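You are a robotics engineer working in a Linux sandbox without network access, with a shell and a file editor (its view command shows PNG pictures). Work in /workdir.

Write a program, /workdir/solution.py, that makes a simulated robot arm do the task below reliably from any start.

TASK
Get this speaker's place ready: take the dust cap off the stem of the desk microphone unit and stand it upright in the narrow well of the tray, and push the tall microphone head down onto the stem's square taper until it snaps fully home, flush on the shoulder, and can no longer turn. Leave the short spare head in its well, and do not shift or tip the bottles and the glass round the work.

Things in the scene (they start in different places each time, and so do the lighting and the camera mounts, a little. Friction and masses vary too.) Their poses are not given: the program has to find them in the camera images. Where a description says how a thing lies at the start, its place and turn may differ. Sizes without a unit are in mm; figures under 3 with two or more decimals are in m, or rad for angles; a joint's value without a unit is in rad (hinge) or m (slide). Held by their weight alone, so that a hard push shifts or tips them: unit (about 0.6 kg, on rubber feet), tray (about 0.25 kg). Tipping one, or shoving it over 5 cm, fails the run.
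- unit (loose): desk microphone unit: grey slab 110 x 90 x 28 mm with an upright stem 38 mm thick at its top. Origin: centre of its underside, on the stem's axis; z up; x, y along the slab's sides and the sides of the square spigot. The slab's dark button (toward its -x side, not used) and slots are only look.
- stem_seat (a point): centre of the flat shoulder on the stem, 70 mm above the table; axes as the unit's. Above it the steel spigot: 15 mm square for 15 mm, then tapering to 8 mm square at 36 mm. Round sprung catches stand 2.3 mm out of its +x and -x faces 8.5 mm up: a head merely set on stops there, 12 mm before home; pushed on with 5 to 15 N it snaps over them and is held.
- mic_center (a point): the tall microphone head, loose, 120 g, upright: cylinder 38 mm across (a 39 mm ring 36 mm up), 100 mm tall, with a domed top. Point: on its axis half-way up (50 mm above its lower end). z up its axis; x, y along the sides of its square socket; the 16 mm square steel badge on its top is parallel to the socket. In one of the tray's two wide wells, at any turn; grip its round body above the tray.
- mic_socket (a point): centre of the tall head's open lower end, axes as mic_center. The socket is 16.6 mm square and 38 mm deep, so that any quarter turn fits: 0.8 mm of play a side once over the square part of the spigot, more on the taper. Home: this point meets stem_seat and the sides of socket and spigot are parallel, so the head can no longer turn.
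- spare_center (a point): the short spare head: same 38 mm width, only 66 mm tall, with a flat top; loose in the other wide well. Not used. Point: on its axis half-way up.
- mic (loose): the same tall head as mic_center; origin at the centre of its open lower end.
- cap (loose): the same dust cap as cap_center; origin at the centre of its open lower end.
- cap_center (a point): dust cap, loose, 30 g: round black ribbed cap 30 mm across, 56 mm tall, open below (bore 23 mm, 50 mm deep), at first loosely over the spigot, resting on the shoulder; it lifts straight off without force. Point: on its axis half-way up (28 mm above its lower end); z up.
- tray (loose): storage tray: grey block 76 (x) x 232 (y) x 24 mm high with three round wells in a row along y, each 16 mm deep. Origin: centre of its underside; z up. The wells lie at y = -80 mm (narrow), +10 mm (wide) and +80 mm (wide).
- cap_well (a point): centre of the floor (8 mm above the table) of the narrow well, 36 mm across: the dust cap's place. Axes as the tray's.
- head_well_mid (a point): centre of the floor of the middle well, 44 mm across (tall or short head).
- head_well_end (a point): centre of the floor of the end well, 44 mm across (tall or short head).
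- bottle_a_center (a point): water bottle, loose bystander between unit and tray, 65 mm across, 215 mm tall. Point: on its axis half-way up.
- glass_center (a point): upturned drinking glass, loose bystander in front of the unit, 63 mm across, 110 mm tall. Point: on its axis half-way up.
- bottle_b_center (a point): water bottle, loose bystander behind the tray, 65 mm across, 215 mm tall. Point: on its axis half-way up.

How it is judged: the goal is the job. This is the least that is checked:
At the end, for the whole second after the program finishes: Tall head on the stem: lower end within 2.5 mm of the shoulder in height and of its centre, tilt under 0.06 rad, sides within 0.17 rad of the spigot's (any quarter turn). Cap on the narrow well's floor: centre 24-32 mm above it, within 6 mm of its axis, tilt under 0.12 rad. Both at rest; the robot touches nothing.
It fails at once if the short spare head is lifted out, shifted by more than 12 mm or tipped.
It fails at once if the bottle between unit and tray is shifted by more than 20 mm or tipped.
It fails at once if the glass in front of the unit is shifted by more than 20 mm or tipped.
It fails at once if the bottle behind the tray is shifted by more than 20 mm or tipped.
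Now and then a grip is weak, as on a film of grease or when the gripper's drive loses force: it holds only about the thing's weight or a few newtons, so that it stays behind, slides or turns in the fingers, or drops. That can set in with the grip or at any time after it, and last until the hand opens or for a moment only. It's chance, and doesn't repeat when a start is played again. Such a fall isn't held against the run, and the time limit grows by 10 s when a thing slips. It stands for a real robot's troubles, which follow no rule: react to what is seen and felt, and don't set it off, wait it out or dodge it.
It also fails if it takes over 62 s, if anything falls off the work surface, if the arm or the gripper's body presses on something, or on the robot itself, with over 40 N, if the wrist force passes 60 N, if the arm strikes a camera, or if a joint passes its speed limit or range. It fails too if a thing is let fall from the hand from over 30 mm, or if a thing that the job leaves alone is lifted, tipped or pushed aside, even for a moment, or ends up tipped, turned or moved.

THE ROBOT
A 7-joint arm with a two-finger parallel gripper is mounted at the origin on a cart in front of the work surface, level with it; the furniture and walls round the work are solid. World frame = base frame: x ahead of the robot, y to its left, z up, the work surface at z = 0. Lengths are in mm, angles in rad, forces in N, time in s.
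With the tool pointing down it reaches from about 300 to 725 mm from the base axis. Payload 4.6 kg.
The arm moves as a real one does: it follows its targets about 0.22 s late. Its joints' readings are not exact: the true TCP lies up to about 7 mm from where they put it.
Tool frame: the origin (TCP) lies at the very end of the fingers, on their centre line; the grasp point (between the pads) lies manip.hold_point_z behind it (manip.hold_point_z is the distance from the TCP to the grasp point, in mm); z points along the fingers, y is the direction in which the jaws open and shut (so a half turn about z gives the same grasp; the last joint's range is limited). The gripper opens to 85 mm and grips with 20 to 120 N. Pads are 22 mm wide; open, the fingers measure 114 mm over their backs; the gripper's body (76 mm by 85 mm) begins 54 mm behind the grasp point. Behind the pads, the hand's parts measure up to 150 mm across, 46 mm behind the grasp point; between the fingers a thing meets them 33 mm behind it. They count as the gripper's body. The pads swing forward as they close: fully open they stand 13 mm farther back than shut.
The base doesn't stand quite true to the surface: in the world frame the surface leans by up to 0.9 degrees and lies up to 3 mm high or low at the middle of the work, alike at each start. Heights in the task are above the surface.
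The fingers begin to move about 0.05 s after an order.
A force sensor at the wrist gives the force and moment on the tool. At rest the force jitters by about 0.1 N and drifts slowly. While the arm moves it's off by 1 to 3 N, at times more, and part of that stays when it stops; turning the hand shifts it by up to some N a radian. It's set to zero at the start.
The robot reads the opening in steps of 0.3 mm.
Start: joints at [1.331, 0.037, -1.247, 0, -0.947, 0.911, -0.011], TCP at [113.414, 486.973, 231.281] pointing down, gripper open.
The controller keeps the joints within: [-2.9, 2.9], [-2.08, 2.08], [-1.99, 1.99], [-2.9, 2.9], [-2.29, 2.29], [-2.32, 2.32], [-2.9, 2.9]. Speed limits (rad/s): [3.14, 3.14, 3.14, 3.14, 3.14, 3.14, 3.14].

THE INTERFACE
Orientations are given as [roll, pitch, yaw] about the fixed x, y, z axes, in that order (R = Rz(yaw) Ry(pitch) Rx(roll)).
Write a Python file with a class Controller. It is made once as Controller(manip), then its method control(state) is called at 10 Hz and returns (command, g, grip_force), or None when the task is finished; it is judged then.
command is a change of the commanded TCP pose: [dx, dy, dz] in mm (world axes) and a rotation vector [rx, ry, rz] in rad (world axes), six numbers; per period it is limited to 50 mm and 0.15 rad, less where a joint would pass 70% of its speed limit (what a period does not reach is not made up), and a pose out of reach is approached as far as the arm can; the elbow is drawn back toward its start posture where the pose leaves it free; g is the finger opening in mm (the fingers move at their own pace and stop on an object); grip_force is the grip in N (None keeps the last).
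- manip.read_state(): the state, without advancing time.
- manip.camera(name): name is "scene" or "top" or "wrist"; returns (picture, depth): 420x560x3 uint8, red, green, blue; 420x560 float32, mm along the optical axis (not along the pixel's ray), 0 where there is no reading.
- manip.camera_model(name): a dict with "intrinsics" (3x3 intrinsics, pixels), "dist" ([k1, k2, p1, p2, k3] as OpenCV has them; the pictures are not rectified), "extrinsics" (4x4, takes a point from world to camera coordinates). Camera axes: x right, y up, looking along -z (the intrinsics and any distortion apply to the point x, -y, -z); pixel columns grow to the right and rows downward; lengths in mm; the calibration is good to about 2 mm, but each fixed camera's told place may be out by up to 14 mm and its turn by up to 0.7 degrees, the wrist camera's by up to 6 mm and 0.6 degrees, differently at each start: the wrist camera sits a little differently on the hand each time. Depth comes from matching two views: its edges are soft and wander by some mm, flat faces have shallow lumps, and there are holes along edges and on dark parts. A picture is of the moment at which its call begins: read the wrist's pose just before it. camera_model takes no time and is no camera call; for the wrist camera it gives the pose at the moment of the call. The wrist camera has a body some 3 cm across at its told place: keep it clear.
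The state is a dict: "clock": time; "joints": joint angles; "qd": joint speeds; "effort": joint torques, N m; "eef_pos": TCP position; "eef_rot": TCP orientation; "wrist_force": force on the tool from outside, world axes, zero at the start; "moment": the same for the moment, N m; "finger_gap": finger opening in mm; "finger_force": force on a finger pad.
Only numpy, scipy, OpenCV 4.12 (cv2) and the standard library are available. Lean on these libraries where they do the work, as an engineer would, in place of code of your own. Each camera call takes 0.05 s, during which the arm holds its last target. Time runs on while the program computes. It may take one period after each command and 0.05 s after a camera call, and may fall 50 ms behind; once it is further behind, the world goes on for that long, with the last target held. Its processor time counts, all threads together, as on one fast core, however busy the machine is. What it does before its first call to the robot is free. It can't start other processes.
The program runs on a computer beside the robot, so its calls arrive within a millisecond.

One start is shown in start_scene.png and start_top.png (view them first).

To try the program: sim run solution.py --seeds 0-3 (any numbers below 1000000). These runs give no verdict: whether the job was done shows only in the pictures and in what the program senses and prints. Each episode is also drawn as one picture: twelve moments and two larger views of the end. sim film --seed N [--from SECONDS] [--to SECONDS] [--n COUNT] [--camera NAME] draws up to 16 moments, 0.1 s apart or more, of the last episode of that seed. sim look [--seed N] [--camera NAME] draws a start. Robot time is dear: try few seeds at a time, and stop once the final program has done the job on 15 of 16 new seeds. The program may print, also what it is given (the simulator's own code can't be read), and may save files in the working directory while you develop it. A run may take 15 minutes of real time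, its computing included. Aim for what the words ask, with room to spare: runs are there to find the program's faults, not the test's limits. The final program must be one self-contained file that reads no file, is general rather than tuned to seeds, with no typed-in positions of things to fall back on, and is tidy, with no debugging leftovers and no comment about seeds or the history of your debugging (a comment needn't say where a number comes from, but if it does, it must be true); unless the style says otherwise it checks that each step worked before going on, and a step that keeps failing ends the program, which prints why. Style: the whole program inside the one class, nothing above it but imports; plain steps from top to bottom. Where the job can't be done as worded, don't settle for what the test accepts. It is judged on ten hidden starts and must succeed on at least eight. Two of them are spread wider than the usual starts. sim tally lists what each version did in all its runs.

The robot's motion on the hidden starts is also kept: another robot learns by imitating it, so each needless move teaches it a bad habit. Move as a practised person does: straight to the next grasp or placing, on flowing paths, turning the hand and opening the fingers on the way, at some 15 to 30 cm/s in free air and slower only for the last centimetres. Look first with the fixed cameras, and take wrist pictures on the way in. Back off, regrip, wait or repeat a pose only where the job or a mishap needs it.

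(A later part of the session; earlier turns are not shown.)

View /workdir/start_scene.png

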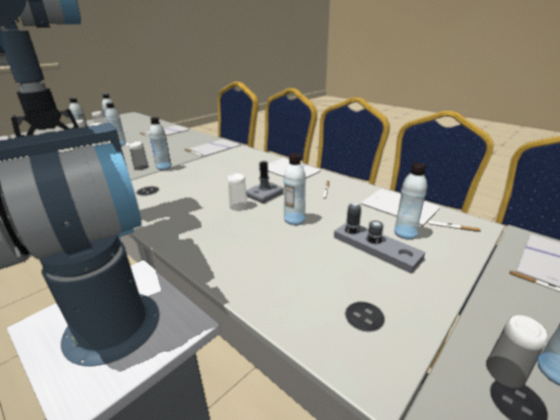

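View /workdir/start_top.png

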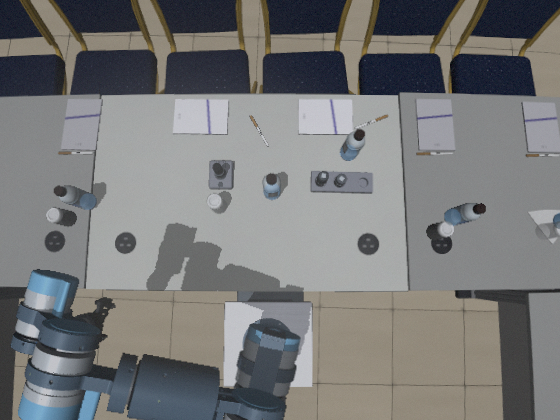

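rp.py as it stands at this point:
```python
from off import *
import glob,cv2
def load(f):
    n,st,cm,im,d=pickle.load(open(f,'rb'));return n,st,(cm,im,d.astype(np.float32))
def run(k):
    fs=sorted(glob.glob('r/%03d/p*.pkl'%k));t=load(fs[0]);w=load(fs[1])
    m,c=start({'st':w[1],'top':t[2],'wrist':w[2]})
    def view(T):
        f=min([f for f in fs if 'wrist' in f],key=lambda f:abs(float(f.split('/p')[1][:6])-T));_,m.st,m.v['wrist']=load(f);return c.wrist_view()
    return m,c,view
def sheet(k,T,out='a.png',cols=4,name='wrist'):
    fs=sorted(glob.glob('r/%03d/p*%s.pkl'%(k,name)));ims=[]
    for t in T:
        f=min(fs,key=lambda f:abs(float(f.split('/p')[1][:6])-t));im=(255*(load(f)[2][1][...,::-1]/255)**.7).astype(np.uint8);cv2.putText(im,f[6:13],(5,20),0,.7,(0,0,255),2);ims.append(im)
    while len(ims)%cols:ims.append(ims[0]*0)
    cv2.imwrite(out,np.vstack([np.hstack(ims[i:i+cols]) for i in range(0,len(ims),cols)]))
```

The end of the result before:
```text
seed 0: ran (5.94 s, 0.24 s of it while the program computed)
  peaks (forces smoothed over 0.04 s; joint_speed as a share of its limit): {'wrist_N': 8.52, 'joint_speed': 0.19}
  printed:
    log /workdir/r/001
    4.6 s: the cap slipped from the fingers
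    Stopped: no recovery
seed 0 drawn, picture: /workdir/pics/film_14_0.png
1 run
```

```bash
cd /workdir; tail -12 r/001/log | cut -c1-150; python3 -c "
from rp import *
sheet(1,(3.99,4.14,4.29,4.44,4.59,4.7),cols=3)"
```

View /workdir/a.png

View /workdir/pics/film_14_0.png

```text
3.29 pick/travel | p 501.5 192.2 112.2 y 0.40 | t 501.4 191.4 101.9 0.40 | F 3.3 -2.5 -0.3 | g 52.1 0 | 1ms |  U 503.0 192.5 5.1 2.662 T 552.2 -68.3 5
3.39 pick/settle | p 501.5 192.0 107.4 y 0.40 | t 501.4 191.4 101.9 0.40 | F 3.1 -2.6 0.0 | g 52.1 0 | 0ms |  U 503.0 192.5 5.1 2.662 T 552.2 -68.3 5.
3.49 pick/settle | p 501.4 191.8 104.4 y 0.40 | t 501.4 191.4 101.9 0.40 | F 3.2 -2.2 -0.2 | g 52.1 0 | 0ms |  U 503.0 192.5 5.1 2.662 T 552.2 -68.3 5
3.59 pick/wait_fo | p 501.5 191.7 103.1 y 0.40 | t 501.4 191.4 101.9 0.40 | F 3.1 -2.2 -0.1 | g 52.1 0 | 0ms |  U 503.0 192.5 5.1 2.662 T 552.2 -68.3 
3.69 pick/wait_fo | p 501.5 191.7 102.6 y 0.40 | t 501.4 191.4 101.9 0.40 | F 3.3 -2.5 -0.2 | g 46.2 0 | 0ms |  U 503.0 192.5 5.1 2.662 T 552.2 -68.3 
3.79 pick/wait_fo | p 501.5 191.7 102.3 y 0.40 | t 501.4 191.4 101.9 0.40 | F 3.3 -2.4 -0.0 | g 31.2 0 | 0ms |  U 503.0 192.5 5.1 2.662 T 552.2 -68.3 
3.89 pick/wait_fo | p 501.6 191.7 102.4 y 0.40 | t 501.4 191.4 101.9 0.40 | F 2.1 -2.4 8.5 | g 29.1 29 | 0ms |  U 503.0 192.5 5.1 2.662 T 552.2 -68.3 
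3.99 stand_c/travel | p 501.6 191.7 102.3 y 0.40 | t 501.4 191.4 111.0 0.40 | F 3.2 -2.3 1.9 | g 29.1 30 | 43ms | H -0.5 0.0 -28.5 ax -0.011 0.004 U 5
4.14 stand_c/travel | p 501.5 191.7 102.2 y 0.40 | t 501.4 191.4 133.5 0.40 | F 3.0 -2.7 -0.2 | g 29.9 1 | 39ms | H -1.2 0.2 -28.7 ax -0.012 0.000 U 5
4.29 stand_c/travel | p 501.5 191.7 106.5 y 0.40 | t 501.5 190.9 156.0 0.40 | F 3.1 -2.4 -1.0 | g 29.9 1 | 25ms | H -1.1 0.2 -24.3 ax -0.009 0.004 U 5
4.44 stand_c/travel | p 501.6 191.7 122.7 y 0.40 | t 505.7 169.6 159.2 0.34 | F 3.4 -2.5 -0.4 | g 29.9 0 | 24ms | H -1.3 0.2 -8.3 ax -0.014 -0.001 U 5
4.59  | p 502.2 191.0 143.4 y 0.40 | t 505.7 169.6 159.2 0.34 | F 3.6 -1.6 -0.1 | g 16.0 0 | 29ms | H -1.3 0.2 -8.3 ax -0.014 -0.001 U 503.0 192.5 5.1
```

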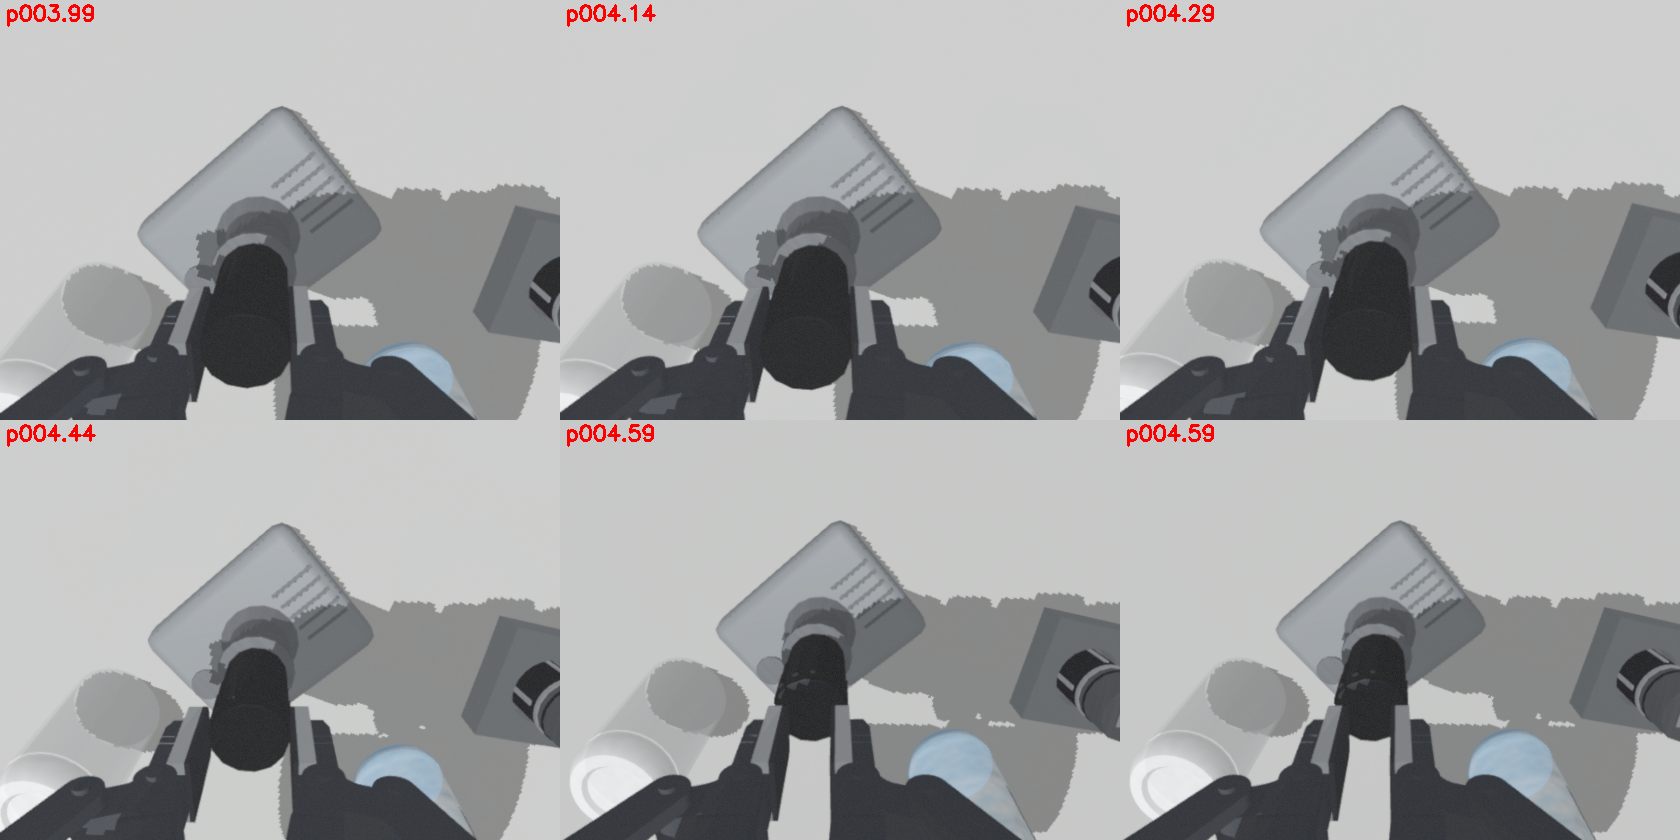

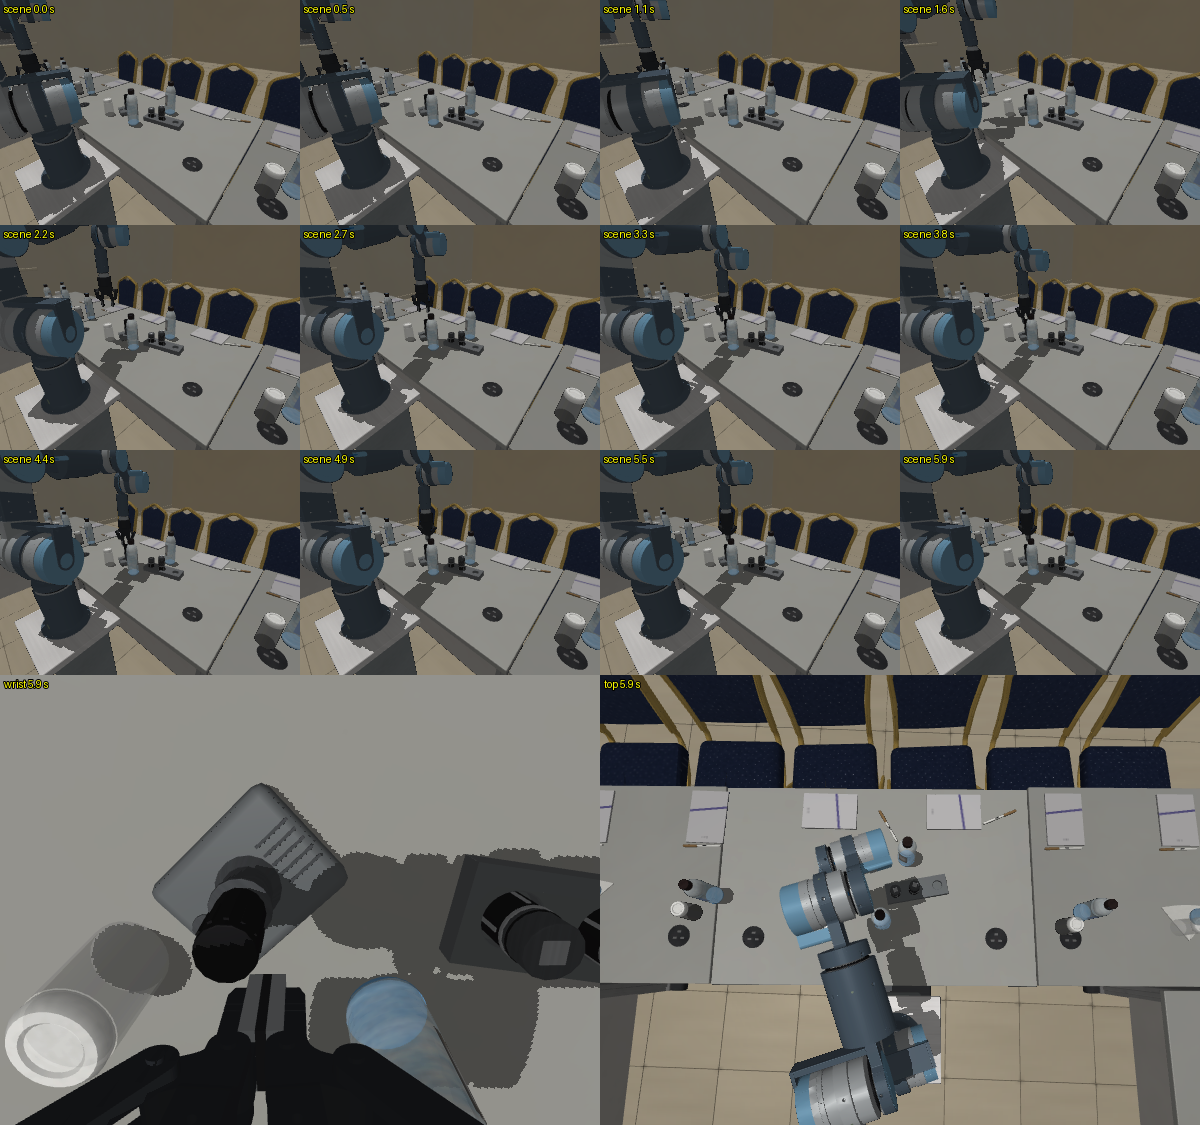

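```bash
cd /workdir; ./go 1; grep -E "push|rise" r/002/log | cut -c1-230 | sed 's/ T .* h / h /'
```

```text
seed 1: ran (18.2 s, 0.15 s of it while the program computed)
  peaks (forces smoothed over 0.04 s; joint_speed as a share of its limit): {'wrist_N': 31.67, 'joint_speed': 0.23}
  printed:
    log /workdir/r/002
    Done: the cap stands in its well and the head is home.
seed 1 drawn, picture: /workdir/pics/film_15_1.png
1 run
10.75 push_he/travel | p 534.0 279.5 75.3 y 1.10 | t 533.8 279.1 83.8 1.10 | F -3.2 -0.6 16.3 | g 36.3 48 | 49ms | H -0.4 0.2 -37.3 ax -0.004 0.003 U 534.2 -105.4 5.4 0.456 h 534.0 279.0 112.6 
10.90 push_he/travel | p 534.1 279.5 75.3 y 1.10 | t 533.8 279.0 106.2 1.10 | F -3.6 -0.6 13.3 | g 36.3 48 | 26ms | H -0.3 0.2 -37.3 ax -0.003 0.002 U 534.2 -105.4 5.4 0.456 h 534.1 279.2 112.6
11.05 push_he/travel | p 533.6 279.3 78.9 y 1.10 | t 536.5 272.1 141.0 1.10 | F -1.1 -0.3 -2.0 | g 36.3 50 | 33ms | H -0.5 0.2 -37.2 ax -0.007 0.001 U 534.2 -105.4 5.4 0.456 h 533.6 278.8 116.1
11.20 push_he/travel | p 533.9 279.4 95.4 y 1.10 | t 543.9 251.9 175.1 1.10 | F -0.8 0.3 -1.9 | g 36.3 50 | 33ms | H -0.4 0.1 -37.2 ax -0.005 0.004 U 534.2 -105.4 5.4 0.456 h 533.8 278.9 132.6 
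11.35 push_he/travel | p 535.9 275.7 123.6 y 1.10 | t 553.4 224.1 202.9 1.11 | F -0.4 1.5 -1.8 | g 36.3 50 | 37ms | H -0.4 0.1 -37.2 ax -0.006 0.001 U 534.2 -105.4 5.4 0.456 h 535.8 275.3 160.8
11.50 push_he/travel | p 541.4 262.4 156.1 y 1.10 | t 563.4 192.0 225.3 1.11 | F -1.1 0.2 -1.9 | g 36.3 50 | 25ms | H -0.5 0.2 -37.2 ax -0.007 -0.001 U 534.2 -105.4 5.4 0.456 h 541.2 261.8 193.
11.65 push_he/travel | p 549.5 239.8 186.3 y 1.10 | t 572.6 156.9 243.3 1.11 | F -1.0 -0.5 -1.2 | g 36.3 50 | 32ms | H -0.6 0.1 -37.1 ax -0.009 0.001 U 534.2 -105.4 5.4 0.456 h 549.3 239.2 223.
11.80 push_he/travel | p 558.9 210.9 211.7 y 1.11 | t 579.0 119.0 256.0 1.12 | F -0.3 0.8 -1.2 | g 36.3 50 | 34ms | H -0.6 0.1 -37.3 ax -0.007 -0.003 U 534.2 -105.4 5.4 0.456 h 558.7 210.3 249.
11.95 push_he/travel | p 568.3 177.9 232.4 y 1.11 | t 580.7 79.1 262.0 1.12 | F -0.0 -0.1 -0.5 | g 36.3 50 | 34ms | H -0.5 0.2 -37.1 ax -0.006 0.002 U 534.2 -105.4 5.4 0.456 h 568.2 177.3 269.6
12.10 push_he/travel | p 575.9 141.7 248.1 y 1.11 | t 576.7 38.9 261.5 1.13 | F 0.9 1.2 -2.6 | g 36.3 50 | 35ms | H -0.4 0.2 -37.1 ax -0.004 0.001 U 534.2 -105.4 5.4 0.456 h 575.9 141.2 285.3 0
12.25 push_he/travel | p 580.0 103.0 257.8 y 1.12 | t 568.3 -0.2 257.5 1.13 | F -0.5 0.8 -1.4 | g 36.3 50 | 33ms | H -0.4 0.2 -37.1 ax -0.004 0.001 U 534.2 -105.4 5.4 0.456 h 579.9 102.6 295.0 
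12.40 push_he/travel | p 579.0 63.1 262.2 y 1.12 | t 558.3 -34.8 251.8 1.13 | F 0.1 -0.5 -0.3 | g 36.3 50 | 40ms | H -0.4 0.2 -37.2 ax -0.006 0.002 U 534.2 -105.4 5.4 0.456 h 579.0 62.6 299.3 0
12.55 push_he/travel | p 573.5 23.5 260.8 y 1.13 | t 548.7 -64.1 243.9 1.14 | F 0.2 0.1 -0.1 | g 36.3 50 | 40ms | H -0.6 0.0 -37.2 ax -0.007 -0.004 U 534.2 -105.4 5.4 0.456 h 573.2 23.0 298.1 0
12.70 push_he/travel | p 564.9 -13.2 256.6 y 1.13 | t 540.8 -86.9 233.0 1.13 | F -0.9 -0.4 0.3 | g 36.3 50 | 47ms | H -0.4 0.1 -37.2 ax -0.004 -0.002 U 535.3 -104.4 5.7 0.432 h 564.7 -13.6 293.
12.85 push_he/travel | p 555.4 -45.3 250.0 y 1.13 | t 535.8 -101.3 217.3 1.13 | F -0.3 -0.1 -1.2 | g 36.3 50 | 53ms | H -0.4 -0.1 -37.2 ax -0.005 -0.005 U 535.8 -104.7 5.8 0.441 h 555.2 -45.6 2
13.00 push_he/travel | p 546.8 -71.6 240.7 y 1.13 | t 534.6 -104.2 200.3 1.13 | F -0.8 -1.3 -0.3 | g 36.3 50 | 55ms | H -0.5 0.0 -37.2 ax -0.005 -0.007 U 535.6 -105.2 5.8 0.448 h 546.6 -72.0 27
13.15 push_he/travel | p 540.1 -90.6 226.7 y 1.13 | t 534.5 -104.8 187.4 1.13 | F -1.0 -0.1 -0.7 | g 36.3 50 | 47ms | H -0.5 0.1 -37.2 ax -0.008 -0.004 U 535.3 -105.8 5.8 0.450 h 540.0 -91.1 26
13.30 push_he/travel | p 536.5 -99.8 210.4 y 1.13 | t 534.3 -105.3 180.5 1.13 | F -0.2 0.1 -1.2 | g 36.3 50 | 55ms | H -0.4 0.1 -37.2 ax -0.004 -0.002 U 535.0 -106.1 5.7 0.448 h 536.5 -100.2 24
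13.45 push_he/press | p 534.5 -103.0 195.7 y 1.13 | t 534.3 -105.3 176.5 1.13 | F -0.9 -1.1 -1.6 | g 36.3 50 | 0ms | H -0.4 0.1 -37.2 ax -0.004 -0.002 U 535.0 -106.1 5.7 0.448 h 536.5 -100.2 24
13.55 push_he/press | p 534.4 -104.0 188.6 y 1.13 | t 534.3 -105.3 172.5 1.13 | F -0.5 -0.2 -1.2 | g 36.3 50 | 0ms | H -0.4 0.1 -37.2 ax -0.004 -0.002 U 535.0 -106.1 5.7 0.448 h 536.5 -100.2 24
13.65 push_he/press | p 534.4 -104.6 182.7 y 1.13 | t 534.3 -105.3 168.7 1.13 | F -0.1 -0.3 -1.7 | g 36.3 50 | 0ms | H -0.4 0.1 -37.2 ax -0.004 -0.002 U 535.0 -106.1 5.7 0.448 h 536.5 -100.2 24
13.75 push_he/press | p 534.4 -104.8 177.9 y 1.13 | t 534.3 -105.3 165.2 1.13 | F -0.1 -0.5 -1.3 | g 36.3 50 | 0ms | H -0.4 0.1 -37.2 ax -0.004 -0.002 U 535.0 -106.1 5.7 0.448 h 536.5 -100.2 24
13.85 push_he/press | p 534.5 -105.0 173.8 y 1.13 | t 534.3 -105.3 162.0 1.13 | F -0.3 -0.1 -2.1 | g 36.3 50 | 0ms | H -0.4 0.1 -37.2 ax -0.004 -0.002 U 535.0 -106.1 5.7 0.448 h 536.5 -100.2 24
13.95 push_he/press | p 534.5 -105.1 170.1 y 1.13 | t 534.3 -105.3 159.0 1.13 | F -0.8 -0.2 -1.5 | g 36.3 50 | 0ms | H -0.4 0.1 -37.2 ax -0.004 -0.002 U 535.0 -106.1 5.7 0.448 h 536.5 -100.2 24
14.05 push_he/press | p 534.5 -105.1 166.5 y 1.13 | t 534.3 -105.3 156.3 1.13 | F -0.3 -0.5 -1.2 | g 36.3 50 | 0ms | H -0.4 0.1 -37.2 ax -0.004 -0.002 U 535.0 -106.1 5.7 0.448 h 536.5 -100.2 24
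14.15 push_he/press | p 534.5 -105.1 163.1 y 1.13 | t 534.3 -105.3 153.8 1.13 | F -0.1 -0.3 -1.3 | g 36.3 50 | 0ms | H -0.4 0.1 -37.2 ax -0.004 -0.002 U 535.0 -106.1 5.7 0.448 h 536.5 -100.2 24
14.25 push_he/press | p 534.5 -105.1 160.0 y 1.13 | t 534.3 -105.3 151.5 1.13 | F -0.5 -0.5 -0.8 | g 36.3 50 | 0ms | H -0.4 0.1 -37.2 ax -0.004 -0.002 U 535.0 -106.1 5.7 0.448 h 536.5 -100.2 24
14.35 push_he/press | p 534.4 -105.1 157.1 y 1.13 | t 534.3 -105.3 149.5 1.13 | F -0.6 -0.5 -1.3 | g 36.3 50 | 0ms | H -0.4 0.1 -37.2 ax -0.004 -0.002 U 535.0 -106.1 5.7 0.448 h 536.5 -100.2 24
14.45 push_he/press | p 534.3 -105.1 154.5 y 1.13 | t 534.3 -105.3 147.6 1.13 | F -1.8 -0.3 -1.2 | g 36.3 50 | 0ms | H -0.4 0.1 -37.2 ax -0.004 -0.002 U 535.0 -106.1 5.7 0.448 h 536.5 -100.2 24
14.55 push_he/press | p 534.3 -105.1 152.2 y 1.13 | t 534.3 -105.3 145.9 1.13 | F -1.7 -0.6 -1.4 | g 36.3 50 | 0ms | H -0.4 0.1 -37.2 ax -0.004 -0.002 U 535.0 -106.1 5.7 0.448 h 536.5 -100.2 24
14.65 push_he/press | p 534.3 -105.1 150.1 y 1.13 | t 534.3 -105.3 144.3 1.13 | F -2.5 -1.4 2.0 | g 36.3 50 | 0ms | H -0.4 0.1 -37.2 ax -0.004 -0.002 U 535.0 -106.1 5.7 0.448 h 536.5 -100.2 247
14.75 push_he/press | p 534.5 -105.2 148.5 y 1.13 | t 534.3 -105.3 142.9 1.13 | F -2.4 -1.4 4.8 | g 36.3 51 | 0ms | H -0.4 0.1 -37.2 ax -0.004 -0.002 U 535.0 -106.1 5.7 0.448 h 536.5 -100.2 247
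14.85 push_he/press | p 534.4 -105.2 146.6 y 1.13 | t 534.3 -105.3 141.7 1.13 | F -2.6 -1.5 2.2 | g 36.3 50 | 0ms | H -0.4 0.1 -37.2 ax -0.004 -0.002 U 535.0 -106.1 5.7 0.448 h 536.5 -100.2 247
14.95 push_he/press | p 534.3 -105.1 144.8 y 1.13 | t 534.3 -105.3 140.6 1.13 | F -2.4 -1.6 -0.7 | g 36.3 50 | 0ms | H -0.4 0.1 -37.2 ax -0.004 -0.002 U 535.0 -106.1 5.7 0.448 h 536.5 -100.2 24
15.05 push_he/press | p 534.2 -105.1 143.2 y 1.13 | t 534.2 -105.3 139.6 1.13 | F -2.4 -1.1 -2.6 | g 36.0 50 | 0ms | H -0.4 0.1 -37.2 ax -0.004 -0.002 U 535.0 -106.1 5.7 0.448 h 536.5 -100.2 24
15.15 push_he/press | p 534.1 -105.1 141.9 y 1.13 | t 534.2 -105.3 138.7 1.13 | F -2.0 -1.3 -3.8 | g 36.0 50 | 0ms | H -0.4 0.1 -37.2 ax -0.004 -0.002 U 535.0 -106.1 5.7 0.448 h 536.5 -100.2 24
15.25 push_he/press | p 534.3 -105.1 140.9 y 1.13 | t 534.2 -105.3 137.9 1.13 | F -1.5 -0.7 -2.3 | g 36.0 50 | 0ms | H -0.4 0.1 -37.2 ax -0.004 -0.002 U 535.0 -106.1 5.7 0.448 h 536.5 -100.2 24
15.35 push_he/press | p 534.5 -105.2 140.1 y 1.13 | t 534.2 -105.3 137.1 1.13 | F -0.8 -0.6 -1.4 | g 36.0 50 | 0ms | H -0.4 0.1 -37.2 ax -0.004 -0.002 U 535.0 -106.1 5.7 0.448 h 536.5 -100.2 24
15.45 push_he/press | p 534.5 -105.2 139.2 y 1.13 | t 534.2 -105.3 136.3 1.13 | F -0.9 -0.8 -1.3 | g 36.0 50 | 0ms | H -0.4 0.1 -37.2 ax -0.004 -0.002 U 535.0 -106.1 5.7 0.448 h 536.5 -100.2 24
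15.55 push_he/press | p 534.6 -105.2 138.7 y 1.13 | t 534.2 -105.3 135.5 1.13 | F -2.5 1.5 11.2 | g 36.0 52 | 0ms | H -0.4 0.1 -37.2 ax -0.004 -0.002 U 535.0 -106.1 5.7 0.448 h 536.5 -100.2 247
15.65 push_he/press | p 534.8 -105.2 138.5 y 1.13 | t 534.2 -105.3 138.5 1.13 | F -4.8 2.9 23.8 | g 36.0 53 | 0ms | H -0.4 0.1 -37.2 ax -0.004 -0.002 U 535.0 -106.1 5.7 0.448 h 536.5 -100.2 247
15.75 push_he/release/wait_fo | p 534.9 -105.3 138.4 y 1.13 | t 534.2 -105.3 138.5 1.13 | F -7.2 3.9 31.8 | g 36.0 54 | 0ms |  U 535.0 -106.1 5.7 0.448 h 536.5 -100.2 247.5 0.414
15.85 push_he/release/wait_fo | p 535.0 -105.3 138.1 y 1.13 | t 534.2 -105.3 138.5 1.13 | F -0.3 -0.3 0.2 | g 42.2 0 | 0ms |  U 535.0 -106.1 5.7 0.448 h 536.5 -100.2 247.5 0.414
15.95 rise | p 534.9 -105.3 138.0 y 1.13 | t 534.2 -105.3 143.3 1.13 | F -0.6 -0.4 0.1 | g 56.9 0 | 93ms |  U 534.8 -105.6 5.5 0.457 h 534.5 -105.2 176.0 0.44
16.10 rise | p 534.4 -105.2 138.0 y 1.13 | t 534.2 -105.3 154.0 1.13 | F -0.6 -0.5 -0.2 | g 60.1 0 | 0ms |  U 534.8 -105.6 5.5 0.457 h 534.5 -105.2 176.0 0.44
16.20 rise | p 534.4 -105.2 139.8 y 1.13 | t 534.2 -105.3 167.7 1.13 | F -1.0 -0.2 -0.5 | g 60.1 0 | 0ms |  U 534.8 -105.6 5.5 0.457 h 534.5 -105.2 176.0 0.44
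16.30 rise | p 534.2 -105.1 145.4 y 1.13 | t 534.2 -105.3 179.4 1.13 | F -0.5 0.2 -0.6 | g 60.1 0 | 0ms |  U 534.8 -105.6 5.5 0.457 h 534.5 -105.2 176.0 0.44
16.40 rise | p 534.4 -105.1 155.2 y 1.13 | t 534.2 -105.3 189.0 1.13 | F -0.4 -0.1 -0.2 | g 60.1 0 | 0ms |  U 534.8 -105.6 5.5 0.457 h 534.5 -105.2 176.0 0.44
16.50 rise | p 534.6 -105.2 166.7 y 1.13 | t 534.2 -105.3 196.5 1.13 | F -0.7 -0.6 -0.3 | g 60.1 0 | 0ms |  U 534.8 -105.6 5.5 0.457 h 534.5 -105.2 176.0 0.44
16.60 rise | p 534.7 -105.2 177.6 y 1.13 | t 534.2 -105.3 202.0 1.13 | F -0.6 -0.3 -0.3 | g 60.1 0 | 0ms |  U 534.8 -105.6 5.5 0.457 h 534.5 -105.2 176.0 0.44
16.70 rise | p 534.6 -105.2 187.0 y 1.13 | t 534.2 -105.3 205.1 1.13 | F -0.5 -0.2 -0.1 | g 60.1 0 | 0ms |  U 534.8 -105.6 5.5 0.457 h 534.5 -105.2 176.0 0.44
16.80 rise | p 534.5 -105.2 194.5 y 1.13 | t 534.2 -105.3 206.5 1.13 | F -0.5 -0.3 -0.1 | g 60.1 0 | 0ms |  U 534.8 -105.6 5.5 0.457 h 534.5 -105.2 176.0 0.44
```

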